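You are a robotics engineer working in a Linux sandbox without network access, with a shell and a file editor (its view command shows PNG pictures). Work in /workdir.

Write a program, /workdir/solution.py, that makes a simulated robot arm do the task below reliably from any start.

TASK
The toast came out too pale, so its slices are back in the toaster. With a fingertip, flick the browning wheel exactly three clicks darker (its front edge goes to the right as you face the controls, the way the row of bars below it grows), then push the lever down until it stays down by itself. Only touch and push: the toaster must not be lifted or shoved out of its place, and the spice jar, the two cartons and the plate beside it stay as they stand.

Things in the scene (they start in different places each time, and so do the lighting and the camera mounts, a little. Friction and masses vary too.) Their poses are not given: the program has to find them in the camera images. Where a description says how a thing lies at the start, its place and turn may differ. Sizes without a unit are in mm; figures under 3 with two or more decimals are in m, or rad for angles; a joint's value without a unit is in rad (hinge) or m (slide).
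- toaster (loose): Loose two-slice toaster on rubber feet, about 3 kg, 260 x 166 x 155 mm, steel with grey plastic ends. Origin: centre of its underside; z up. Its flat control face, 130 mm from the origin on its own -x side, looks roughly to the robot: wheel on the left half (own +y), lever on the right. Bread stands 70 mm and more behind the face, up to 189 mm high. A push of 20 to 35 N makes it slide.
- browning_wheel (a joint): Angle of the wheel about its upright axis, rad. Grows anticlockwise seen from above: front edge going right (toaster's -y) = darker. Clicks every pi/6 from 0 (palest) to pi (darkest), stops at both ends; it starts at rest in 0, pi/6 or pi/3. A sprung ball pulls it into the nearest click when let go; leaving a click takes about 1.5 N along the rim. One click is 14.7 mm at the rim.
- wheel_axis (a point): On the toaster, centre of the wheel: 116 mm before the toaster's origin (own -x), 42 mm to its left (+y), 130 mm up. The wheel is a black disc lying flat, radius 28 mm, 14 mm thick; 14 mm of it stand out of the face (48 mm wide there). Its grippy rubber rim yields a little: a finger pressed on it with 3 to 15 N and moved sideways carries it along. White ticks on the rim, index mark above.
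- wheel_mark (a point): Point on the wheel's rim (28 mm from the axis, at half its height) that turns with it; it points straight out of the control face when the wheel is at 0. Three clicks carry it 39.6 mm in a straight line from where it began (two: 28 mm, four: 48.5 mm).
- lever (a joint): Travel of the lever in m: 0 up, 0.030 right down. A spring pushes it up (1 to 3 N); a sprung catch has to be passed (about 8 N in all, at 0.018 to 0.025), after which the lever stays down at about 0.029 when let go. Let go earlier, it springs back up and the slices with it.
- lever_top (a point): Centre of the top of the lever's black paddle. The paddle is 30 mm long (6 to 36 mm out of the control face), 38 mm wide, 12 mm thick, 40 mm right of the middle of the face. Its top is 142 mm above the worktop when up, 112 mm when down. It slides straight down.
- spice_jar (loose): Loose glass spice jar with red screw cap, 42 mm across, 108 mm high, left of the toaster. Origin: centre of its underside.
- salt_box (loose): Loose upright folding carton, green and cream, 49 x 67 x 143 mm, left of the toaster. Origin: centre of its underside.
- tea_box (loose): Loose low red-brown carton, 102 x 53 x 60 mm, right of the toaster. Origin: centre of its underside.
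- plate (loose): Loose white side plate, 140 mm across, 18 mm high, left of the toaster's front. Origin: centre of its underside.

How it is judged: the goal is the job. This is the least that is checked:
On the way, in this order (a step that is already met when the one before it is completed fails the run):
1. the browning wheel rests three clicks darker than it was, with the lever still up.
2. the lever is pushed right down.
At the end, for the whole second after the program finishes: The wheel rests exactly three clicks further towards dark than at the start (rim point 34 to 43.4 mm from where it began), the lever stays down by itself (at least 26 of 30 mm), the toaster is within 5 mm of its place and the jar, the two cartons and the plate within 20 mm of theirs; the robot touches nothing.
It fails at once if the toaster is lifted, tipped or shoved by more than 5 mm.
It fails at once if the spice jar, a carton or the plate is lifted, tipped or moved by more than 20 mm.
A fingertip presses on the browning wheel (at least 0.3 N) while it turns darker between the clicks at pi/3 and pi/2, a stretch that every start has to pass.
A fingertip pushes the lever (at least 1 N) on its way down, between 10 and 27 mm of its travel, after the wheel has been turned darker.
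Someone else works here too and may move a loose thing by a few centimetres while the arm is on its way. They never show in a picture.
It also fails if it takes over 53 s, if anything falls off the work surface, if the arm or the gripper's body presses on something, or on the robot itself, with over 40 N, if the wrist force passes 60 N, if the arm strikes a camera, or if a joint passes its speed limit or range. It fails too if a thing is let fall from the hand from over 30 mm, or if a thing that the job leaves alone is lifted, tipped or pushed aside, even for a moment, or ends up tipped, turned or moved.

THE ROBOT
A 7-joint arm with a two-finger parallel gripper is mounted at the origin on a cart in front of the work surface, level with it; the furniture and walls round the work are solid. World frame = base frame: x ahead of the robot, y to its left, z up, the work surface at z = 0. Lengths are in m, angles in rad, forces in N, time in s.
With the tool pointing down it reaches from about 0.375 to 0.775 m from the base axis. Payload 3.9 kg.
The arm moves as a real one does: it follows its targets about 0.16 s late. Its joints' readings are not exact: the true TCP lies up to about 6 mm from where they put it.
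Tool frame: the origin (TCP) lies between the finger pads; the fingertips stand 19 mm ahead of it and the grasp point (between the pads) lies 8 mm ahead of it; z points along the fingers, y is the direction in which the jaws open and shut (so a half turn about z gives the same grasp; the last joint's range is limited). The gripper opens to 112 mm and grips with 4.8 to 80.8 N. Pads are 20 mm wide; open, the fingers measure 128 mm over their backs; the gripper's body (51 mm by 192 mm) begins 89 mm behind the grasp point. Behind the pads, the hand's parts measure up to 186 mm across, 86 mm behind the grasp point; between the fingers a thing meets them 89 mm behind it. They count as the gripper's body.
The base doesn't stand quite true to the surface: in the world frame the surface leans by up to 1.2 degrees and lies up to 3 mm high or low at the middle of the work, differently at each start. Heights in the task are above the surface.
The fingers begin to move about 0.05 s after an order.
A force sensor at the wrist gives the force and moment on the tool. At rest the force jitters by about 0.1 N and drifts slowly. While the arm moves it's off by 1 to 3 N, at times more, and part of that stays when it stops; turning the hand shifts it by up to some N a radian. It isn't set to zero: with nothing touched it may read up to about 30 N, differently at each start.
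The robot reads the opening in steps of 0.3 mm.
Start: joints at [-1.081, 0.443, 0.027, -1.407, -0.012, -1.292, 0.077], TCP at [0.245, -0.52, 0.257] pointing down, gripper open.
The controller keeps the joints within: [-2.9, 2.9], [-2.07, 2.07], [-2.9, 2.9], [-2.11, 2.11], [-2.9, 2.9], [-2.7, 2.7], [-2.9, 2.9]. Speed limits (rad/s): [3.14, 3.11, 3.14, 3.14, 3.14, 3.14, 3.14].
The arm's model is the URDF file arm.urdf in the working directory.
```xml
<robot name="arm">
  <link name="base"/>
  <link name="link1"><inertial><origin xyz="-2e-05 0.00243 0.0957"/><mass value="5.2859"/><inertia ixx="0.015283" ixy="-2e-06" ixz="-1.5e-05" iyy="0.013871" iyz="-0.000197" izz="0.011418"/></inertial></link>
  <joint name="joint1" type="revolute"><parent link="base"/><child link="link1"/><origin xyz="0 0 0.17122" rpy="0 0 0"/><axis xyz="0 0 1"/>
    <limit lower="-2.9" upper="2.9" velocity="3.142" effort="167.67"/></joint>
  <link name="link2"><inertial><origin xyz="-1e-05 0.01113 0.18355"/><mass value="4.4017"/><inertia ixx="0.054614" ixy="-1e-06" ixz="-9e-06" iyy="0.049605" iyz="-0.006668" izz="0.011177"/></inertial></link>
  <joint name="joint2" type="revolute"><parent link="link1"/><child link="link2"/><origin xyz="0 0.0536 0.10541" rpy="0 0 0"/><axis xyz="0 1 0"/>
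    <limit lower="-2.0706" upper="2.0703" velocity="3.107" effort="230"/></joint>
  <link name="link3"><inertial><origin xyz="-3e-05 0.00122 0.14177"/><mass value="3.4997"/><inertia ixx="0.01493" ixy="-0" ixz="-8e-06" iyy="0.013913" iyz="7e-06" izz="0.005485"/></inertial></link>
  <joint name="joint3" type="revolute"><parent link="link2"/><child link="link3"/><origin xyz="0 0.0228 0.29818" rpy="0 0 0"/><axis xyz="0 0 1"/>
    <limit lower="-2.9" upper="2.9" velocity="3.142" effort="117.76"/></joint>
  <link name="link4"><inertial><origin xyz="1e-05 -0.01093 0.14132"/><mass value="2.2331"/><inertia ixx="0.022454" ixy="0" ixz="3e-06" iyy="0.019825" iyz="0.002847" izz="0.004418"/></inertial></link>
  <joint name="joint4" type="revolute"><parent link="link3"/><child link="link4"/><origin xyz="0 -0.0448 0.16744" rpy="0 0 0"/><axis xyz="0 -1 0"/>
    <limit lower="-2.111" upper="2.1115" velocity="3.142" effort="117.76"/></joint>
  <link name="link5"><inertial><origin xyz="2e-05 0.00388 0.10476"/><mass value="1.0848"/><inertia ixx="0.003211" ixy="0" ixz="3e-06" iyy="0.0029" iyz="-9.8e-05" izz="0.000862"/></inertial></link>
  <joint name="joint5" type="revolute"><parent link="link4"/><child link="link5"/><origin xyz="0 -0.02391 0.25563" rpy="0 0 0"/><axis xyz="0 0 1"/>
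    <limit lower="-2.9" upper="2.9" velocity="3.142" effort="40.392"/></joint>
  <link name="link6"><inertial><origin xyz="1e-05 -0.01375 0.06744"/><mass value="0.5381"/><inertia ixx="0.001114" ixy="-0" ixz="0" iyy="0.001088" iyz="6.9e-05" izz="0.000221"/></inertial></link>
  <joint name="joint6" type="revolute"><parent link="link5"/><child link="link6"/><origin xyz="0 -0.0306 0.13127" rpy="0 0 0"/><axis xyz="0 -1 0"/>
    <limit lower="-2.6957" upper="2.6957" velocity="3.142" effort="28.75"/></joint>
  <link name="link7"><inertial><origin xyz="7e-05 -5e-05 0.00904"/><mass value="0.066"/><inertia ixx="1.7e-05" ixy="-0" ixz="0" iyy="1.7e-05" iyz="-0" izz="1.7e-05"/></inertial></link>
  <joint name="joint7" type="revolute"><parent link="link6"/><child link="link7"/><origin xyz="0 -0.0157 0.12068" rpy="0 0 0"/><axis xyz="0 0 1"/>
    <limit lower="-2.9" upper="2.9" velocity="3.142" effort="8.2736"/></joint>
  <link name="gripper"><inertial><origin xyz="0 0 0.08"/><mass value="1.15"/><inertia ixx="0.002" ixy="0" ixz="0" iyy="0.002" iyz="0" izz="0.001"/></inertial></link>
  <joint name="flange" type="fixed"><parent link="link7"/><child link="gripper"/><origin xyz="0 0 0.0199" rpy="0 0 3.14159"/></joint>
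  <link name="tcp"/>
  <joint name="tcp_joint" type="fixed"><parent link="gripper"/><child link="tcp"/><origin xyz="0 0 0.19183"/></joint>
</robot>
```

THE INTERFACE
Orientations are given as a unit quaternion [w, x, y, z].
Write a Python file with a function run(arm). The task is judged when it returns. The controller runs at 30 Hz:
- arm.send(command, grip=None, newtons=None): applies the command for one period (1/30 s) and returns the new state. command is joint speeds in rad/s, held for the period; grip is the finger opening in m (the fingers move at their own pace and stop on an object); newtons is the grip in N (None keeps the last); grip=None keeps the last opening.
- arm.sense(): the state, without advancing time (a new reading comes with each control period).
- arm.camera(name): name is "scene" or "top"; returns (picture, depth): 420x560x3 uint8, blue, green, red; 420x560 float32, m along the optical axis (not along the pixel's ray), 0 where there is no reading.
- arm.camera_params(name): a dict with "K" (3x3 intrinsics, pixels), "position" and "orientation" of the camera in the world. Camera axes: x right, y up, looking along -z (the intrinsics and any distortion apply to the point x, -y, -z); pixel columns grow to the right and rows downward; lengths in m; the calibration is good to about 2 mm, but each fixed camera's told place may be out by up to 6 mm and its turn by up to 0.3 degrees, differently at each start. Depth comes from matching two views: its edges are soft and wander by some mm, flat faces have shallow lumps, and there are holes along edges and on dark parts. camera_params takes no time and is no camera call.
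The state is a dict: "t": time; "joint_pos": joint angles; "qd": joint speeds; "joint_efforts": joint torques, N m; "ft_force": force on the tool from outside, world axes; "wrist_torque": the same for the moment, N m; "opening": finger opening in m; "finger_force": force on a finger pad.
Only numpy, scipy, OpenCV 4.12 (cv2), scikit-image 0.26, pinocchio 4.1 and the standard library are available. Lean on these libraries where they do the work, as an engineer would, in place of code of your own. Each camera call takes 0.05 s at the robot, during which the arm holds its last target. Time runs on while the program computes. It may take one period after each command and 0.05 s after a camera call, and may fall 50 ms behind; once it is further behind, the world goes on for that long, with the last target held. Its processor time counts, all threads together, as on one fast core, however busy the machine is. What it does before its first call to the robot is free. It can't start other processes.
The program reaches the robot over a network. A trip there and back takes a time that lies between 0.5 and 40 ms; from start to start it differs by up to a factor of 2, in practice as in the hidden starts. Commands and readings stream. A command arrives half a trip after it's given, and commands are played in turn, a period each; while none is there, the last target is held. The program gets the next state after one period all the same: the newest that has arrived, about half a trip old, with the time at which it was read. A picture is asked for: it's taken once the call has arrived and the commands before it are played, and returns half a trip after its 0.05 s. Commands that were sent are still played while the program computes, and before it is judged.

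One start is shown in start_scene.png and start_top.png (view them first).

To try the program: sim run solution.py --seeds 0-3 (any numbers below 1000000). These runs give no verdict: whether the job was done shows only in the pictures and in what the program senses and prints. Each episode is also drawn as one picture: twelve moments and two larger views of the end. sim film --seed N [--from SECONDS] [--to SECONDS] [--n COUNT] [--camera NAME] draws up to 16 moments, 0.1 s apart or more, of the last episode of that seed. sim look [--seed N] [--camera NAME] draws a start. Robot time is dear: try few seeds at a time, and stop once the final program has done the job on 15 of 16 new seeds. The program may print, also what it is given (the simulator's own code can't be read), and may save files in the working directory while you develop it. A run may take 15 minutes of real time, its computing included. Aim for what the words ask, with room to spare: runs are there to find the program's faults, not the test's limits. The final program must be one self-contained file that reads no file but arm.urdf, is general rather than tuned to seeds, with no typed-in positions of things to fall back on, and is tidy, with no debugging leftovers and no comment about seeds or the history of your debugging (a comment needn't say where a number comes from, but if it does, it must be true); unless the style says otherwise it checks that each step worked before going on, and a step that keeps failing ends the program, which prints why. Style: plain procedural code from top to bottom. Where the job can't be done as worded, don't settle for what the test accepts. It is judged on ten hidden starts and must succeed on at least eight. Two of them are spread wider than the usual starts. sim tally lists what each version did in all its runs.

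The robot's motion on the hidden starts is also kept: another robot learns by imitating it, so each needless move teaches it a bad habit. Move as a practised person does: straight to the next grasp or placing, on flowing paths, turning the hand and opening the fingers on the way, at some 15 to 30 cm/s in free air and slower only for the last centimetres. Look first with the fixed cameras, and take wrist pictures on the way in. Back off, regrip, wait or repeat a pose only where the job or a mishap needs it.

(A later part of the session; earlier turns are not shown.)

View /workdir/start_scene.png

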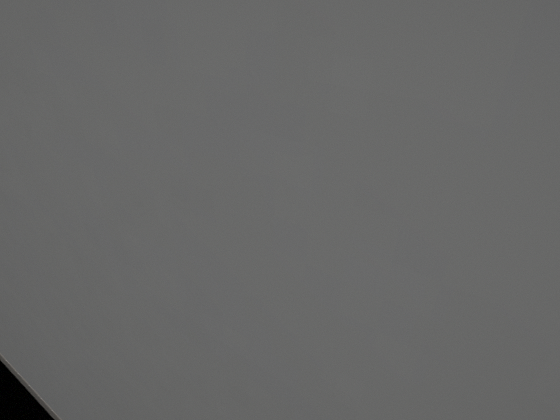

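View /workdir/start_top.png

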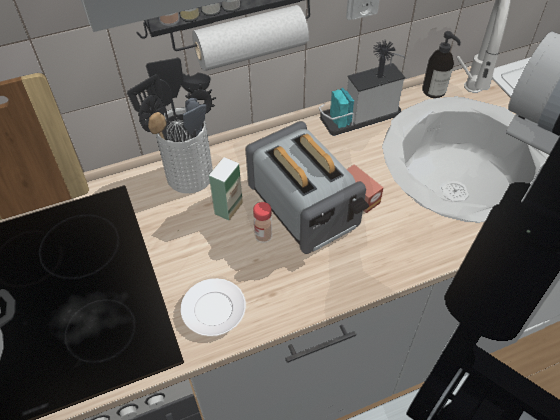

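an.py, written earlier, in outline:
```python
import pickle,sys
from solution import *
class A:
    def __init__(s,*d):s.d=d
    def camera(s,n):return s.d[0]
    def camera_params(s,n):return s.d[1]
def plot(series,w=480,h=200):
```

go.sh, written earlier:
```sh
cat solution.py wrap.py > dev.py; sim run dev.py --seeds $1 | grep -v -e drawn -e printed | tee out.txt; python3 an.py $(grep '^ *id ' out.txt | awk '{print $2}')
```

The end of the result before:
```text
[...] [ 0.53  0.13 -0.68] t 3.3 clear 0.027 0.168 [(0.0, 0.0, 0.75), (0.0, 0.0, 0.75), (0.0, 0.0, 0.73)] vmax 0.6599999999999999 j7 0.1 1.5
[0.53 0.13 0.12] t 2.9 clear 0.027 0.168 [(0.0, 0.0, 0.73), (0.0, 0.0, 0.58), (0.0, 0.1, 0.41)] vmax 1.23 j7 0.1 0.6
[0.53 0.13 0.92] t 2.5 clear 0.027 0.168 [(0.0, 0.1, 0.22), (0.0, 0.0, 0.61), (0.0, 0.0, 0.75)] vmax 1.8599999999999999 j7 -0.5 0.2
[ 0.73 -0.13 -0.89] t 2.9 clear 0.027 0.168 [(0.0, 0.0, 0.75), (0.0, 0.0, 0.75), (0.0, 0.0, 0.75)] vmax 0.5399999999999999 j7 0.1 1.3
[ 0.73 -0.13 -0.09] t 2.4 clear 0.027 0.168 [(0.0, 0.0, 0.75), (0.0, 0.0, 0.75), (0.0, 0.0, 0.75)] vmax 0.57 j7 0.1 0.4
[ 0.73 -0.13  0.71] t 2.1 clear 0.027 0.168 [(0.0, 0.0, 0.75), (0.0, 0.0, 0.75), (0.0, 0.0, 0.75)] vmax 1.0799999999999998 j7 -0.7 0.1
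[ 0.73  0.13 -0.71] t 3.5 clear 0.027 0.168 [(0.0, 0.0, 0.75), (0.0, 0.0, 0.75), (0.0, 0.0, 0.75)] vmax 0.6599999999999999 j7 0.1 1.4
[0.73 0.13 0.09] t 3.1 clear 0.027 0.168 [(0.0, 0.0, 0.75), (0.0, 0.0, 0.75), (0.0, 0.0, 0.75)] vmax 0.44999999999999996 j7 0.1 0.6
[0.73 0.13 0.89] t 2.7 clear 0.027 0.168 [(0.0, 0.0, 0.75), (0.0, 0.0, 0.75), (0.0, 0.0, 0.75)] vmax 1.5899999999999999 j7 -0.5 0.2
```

```bash
cd /workdir; mkdir -p old; mv logs/* old/; bash go.sh 1000-1007
```

View /workdir/v.png

```text
seed 1000: ran (10.92 s, 0.17 s of it while the program computed)
  peaks (forces smoothed over 0.04 s; joint_speed as a share of its limit): {'wrist_N': 15.67, 'joint_speed': 0.19}
    id 17936
    fit [ 0.6537 -0.0224  0.5495] 0.85
    fit [ 0.653  -0.0215  0.5458] 0.53
    pad [-2.5  5.4  0. ]
    clicks 3 (2, np.float64(0.029500000000000002))
    Done: the wheel is three clicks darker and the lever is down.
seed 1001: ran (11.5 s, 0.34 s of it while the program computed)
  peaks (forces smoothed over 0.04 s; joint_speed as a share of its limit): {'wrist_N': 12.39, 'joint_speed': 0.16}
    id 11670
    fit [ 0.6082  0.0068 -0.3705] 0.86
    fit [ 0.608   0.0071 -0.37  ] 0.43
    pad [ 3.8 12.4  0. ]
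    clicks 3 (2, np.float64(0.029750000000000002))
    Done: the wheel is three clicks darker and the lever is down.
seed 1002: ran (11.12 s, 0.29 s of it while the program computed)
  peaks (forces smoothed over 0.04 s; joint_speed as a share of its limit): {'wrist_N': 16.7, 'joint_speed': 0.16}
    id 13400
    fit [ 0.6136  0.0777 -0.0289] 0.75
    fit [ 0.6129  0.08   -0.0154] 0.31
    pad [-4.6  8.9  0. ]
    clicks 3 (2, np.float64(0.0285))
    Done: the wheel is three clicks darker and the lever is down.
seed 1003: ran (11.12 s, 0.21 s of it while the program computed)
  peaks (forces smoothed over 0.04 s; joint_speed as a share of its limit): {'wrist_N': 18.11, 'joint_speed': 0.16}
    id 15942
    fit [ 0.6036  0.063  -0.0088] 0.87
    fit [ 0.6033  0.0637 -0.006 ] 0.36
    pad [ 2.1 -0.6 -0. ]
    clicks 3 (2, np.float64(0.02875))
    Done: the wheel is three clicks darker and the lever is down.
seed 1004: ran (11.25 s, 0.49 s of it while the program computed)
  peaks (forces smoothed over 0.04 s; joint_speed as a share of its limit): {'wrist_N': 11.98, 'joint_speed': 0.26}
    id 15057
    fit [ 0.5682 -0.0328  0.2269] 0.87
    fit [ 0.5684 -0.0322  0.2277] 0.5
    pad [ 5.9  9.3 -0. ]
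    clicks 3 (2, np.float64(0.03025))
    Done: the wheel is three clicks darker and the lever is down.
seed 1005: ran (11.44 s, 0.32 s of it while the program computed)
  peaks (forces smoothed over 0.04 s; joint_speed as a share of its limit): {'wrist_N': 18.05, 'joint_speed': 0.16}
    id 16108
    fit [0.5803 0.044  0.0738] 0.85
    fit [0.5804 0.0449 0.079 ] 0.31
    pad [6.8 8.3 0. ]
    clicks 3 (2, np.float64(0.02875))
    Done: the wheel is three clicks darker and the lever is down.
seed 1006: ran (10.99 s, 0.17 s of it while the program computed)
  peaks (forces smoothed over 0.04 s; joint_speed as a share of its limit): {'wrist_N': 14.47, 'joint_speed': 0.18}
    id 15982
    fit [ 0.6015 -0.0477 -0.6129] 0.84
    fit [ 0.6007 -0.0489 -0.6143] 0.66
    pad [-0.4  2.1 -0. ]
    clicks 3 (2, np.float64(0.02925))
    Done: the wheel is three clicks darker and the lever is down.
seed 1007: ran (11.35 s, 0.33 s of it while the program computed)
  peaks (forces smoothed over 0.04 s; joint_speed as a share of its limit): {'wrist_N': 12.06, 'joint_speed': 0.19}
    id 14981
    fit [ 0.5792 -0.0228 -0.5974] 0.85
    fit [ 0.5773 -0.0258 -0.6092] 0.62
    pad [ 1.4  5.4 -0. ]
    clicks 3 (2, np.float64(0.029750000000000002))
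    Done: the wheel is three clicks darker and the lever is down.
8 run
```

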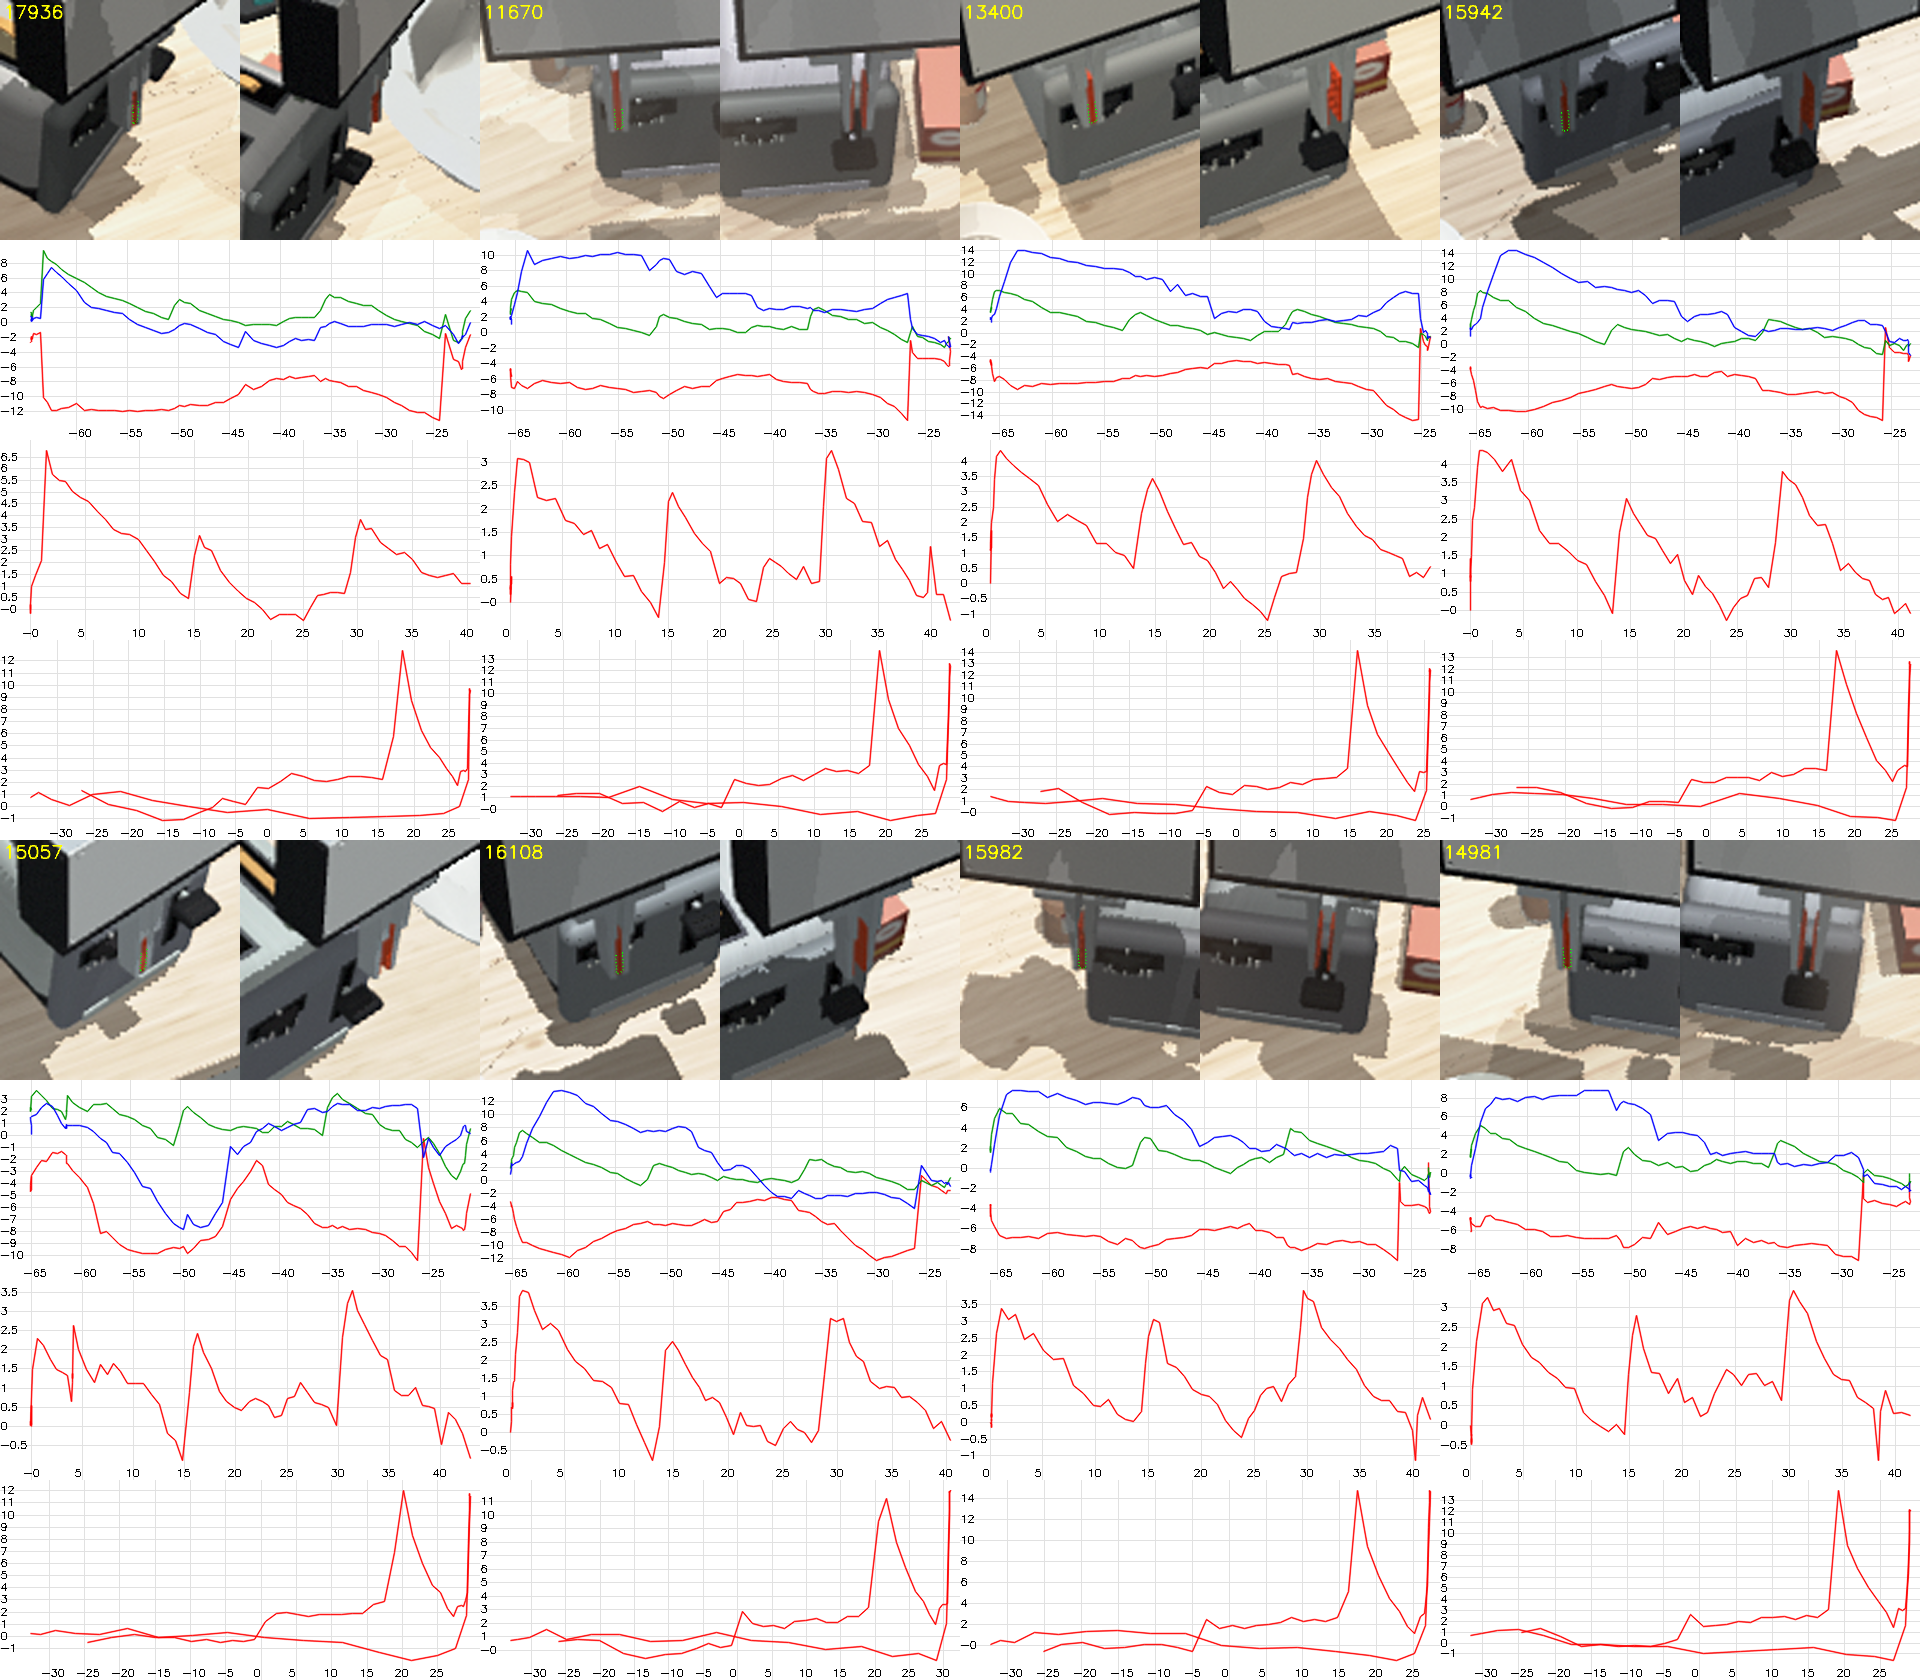

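```bash
cd /workdir; bash go.sh 1008-1015 | grep -v -e fit -e pad; cp v.png v1.png; sim run solution.py --seeds 1016; sim film --seed 1016 --camera top --n 16
python3 - <<'E'
from an import *
import glob
I=[]
for f in sorted(glob.glob('logs/1*.pkl')):
    log,pics,p,L=pickle.load(open(f,'rb'));a,b=[cv2.cvtColor(pics[i][0][0],6)[100:370,120:460] for i in(0,-1)];I.append(np.dstack([a,a,b]))
    T=pin.SE3(L['toaster']);S=[s for q,s in log if L['t1']<s['t']<L['t2']];F=np.array([(s['ft_force']-L['tare'])@T.rotation for s in S])
    print(f,'max level force %.1f'%np.linalg.norm(F[:,:2],axis=1).max(),'lever %.2f'%lever_looks_down(take_view(A(pics[-1][0],p)),toaster_frame(L['pose'],L['plane'])),len(pics))
cv2.imwrite('v2.png',np.vstack([np.hstack(I[i:i+4]) for i in range(0,16,4)]))
E
ls -t pics | head -2
```

View /workdir/v1.png

View /workdir/v2.png

```text
seed 1008: ran (10.99 s, 0.33 s of it while the program computed)
  peaks (forces smoothed over 0.04 s; joint_speed as a share of its limit): {'wrist_N': 18.6, 'joint_speed': 0.17}
    id 14726
    clicks 3 (2, np.float64(0.0285))
    Done: the wheel is three clicks darker and the lever is down.
seed 1009: ran (11.27 s, 0.36 s of it while the program computed)
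  peaks (forces smoothed over 0.04 s; joint_speed as a share of its limit): {'wrist_N': 13.03, 'joint_speed': 0.17}
    id 15961
    clicks 3 (2, np.float64(0.02875))
    Done: the wheel is three clicks darker and the lever is down.
seed 1010: ran (11.46 s, 0.47 s of it while the program computed)
  peaks (forces smoothed over 0.04 s; joint_speed as a share of its limit): {'wrist_N': 12.84, 'joint_speed': 0.16}
    id 15403
    clicks 3 (2, np.float64(0.0345))
    Done: the wheel is three clicks darker and the lever is down.
seed 1011: ran (11.08 s, 0.37 s of it while the program computed)
  peaks (forces smoothed over 0.04 s; joint_speed as a share of its limit): {'wrist_N': 19.92, 'joint_speed': 0.16}
    id 16561
    clicks 3 (2, np.float64(0.02875))
    Done: the wheel is three clicks darker and the lever is down.
seed 1012: ran (10.62 s, 0.38 s of it while the program computed)
  peaks (forces smoothed over 0.04 s; joint_speed as a share of its limit): {'wrist_N': 12.2, 'joint_speed': 0.18}
    id 12781
    clicks 3 (2, np.float64(0.029750000000000002))
    Done: the wheel is three clicks darker and the lever is down.
seed 1013: ran (11.58 s, 0.53 s of it while the program computed)
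  peaks (forces smoothed over 0.04 s; joint_speed as a share of its limit): {'wrist_N': 17.85, 'joint_speed': 0.16}
    id 14604
    clicks 3 (2, np.float64(0.029))
    Done: the wheel is three clicks darker and the lever is down.
seed 1014: ran (11.17 s, 0.17 s of it while the program computed)
  peaks (forces smoothed over 0.04 s; joint_speed as a share of its limit): {'wrist_N': 16.99, 'joint_speed': 0.16}
    id 15389
    clicks 3 (2, np.float64(0.029750000000000002))
    Done: the wheel is three clicks darker and the lever is down.
seed 1015: ran (11.05 s, 0.23 s of it while the program computed)
  peaks (forces smoothed over 0.04 s; joint_speed as a share of its limit): {'wrist_N': 17.78, 'joint_speed': 0.16}
    id 16597
    clicks 3 (2, np.float64(0.029))
    Done: the wheel is three clicks darker and the lever is down.
8 run
seed 1016: ran (11.13 s, 0.31 s of it while the program computed)
  peaks (forces smoothed over 0.04 s; joint_speed as a share of its limit): {'wrist_N': 12.03, 'joint_speed': 0.19}
  printed:
    Done: the wheel is three clicks darker and the lever is down.
seed 1016 drawn, picture: /workdir/pics/film_72_1016.png
1 run
picture: /workdir/pics/part_0_1016.png
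logs/11670.pkl max level force 11.3 lever 0.47 3
logs/12781.pkl max level force 9.7 lever 0.78 3
logs/13400.pkl max level force 14.8 lever 0.49 3
logs/14604.pkl max level force 12.1 lever 0.59 3
logs/14726.pkl max level force 13.7 lever 0.54 3
logs/14981.pkl max level force 9.2 lever 0.46 3
logs/15057.pkl max level force 10.4 lever 0.69 3
logs/15389.pkl max level force 9.7 lever 0.76 3
logs/15403.pkl max level force 12.0 lever 0.69 3
logs/15942.pkl max level force 12.7 lever 0.45 3
logs/15961.pkl max level force 11.6 lever 0.48 3
logs/15982.pkl max level force 9.2 lever 0.43 3
logs/16108.pkl max level force 12.4 lever 0.65 3
logs/16561.pkl max level force 12.4 lever 0.58 3
logs/16597.pkl max level force 13.8 lever 0.62 3
logs/17936.pkl max level force 14.5 lever 0.85 3
part_0_1016.png
film_72_1016.png
```

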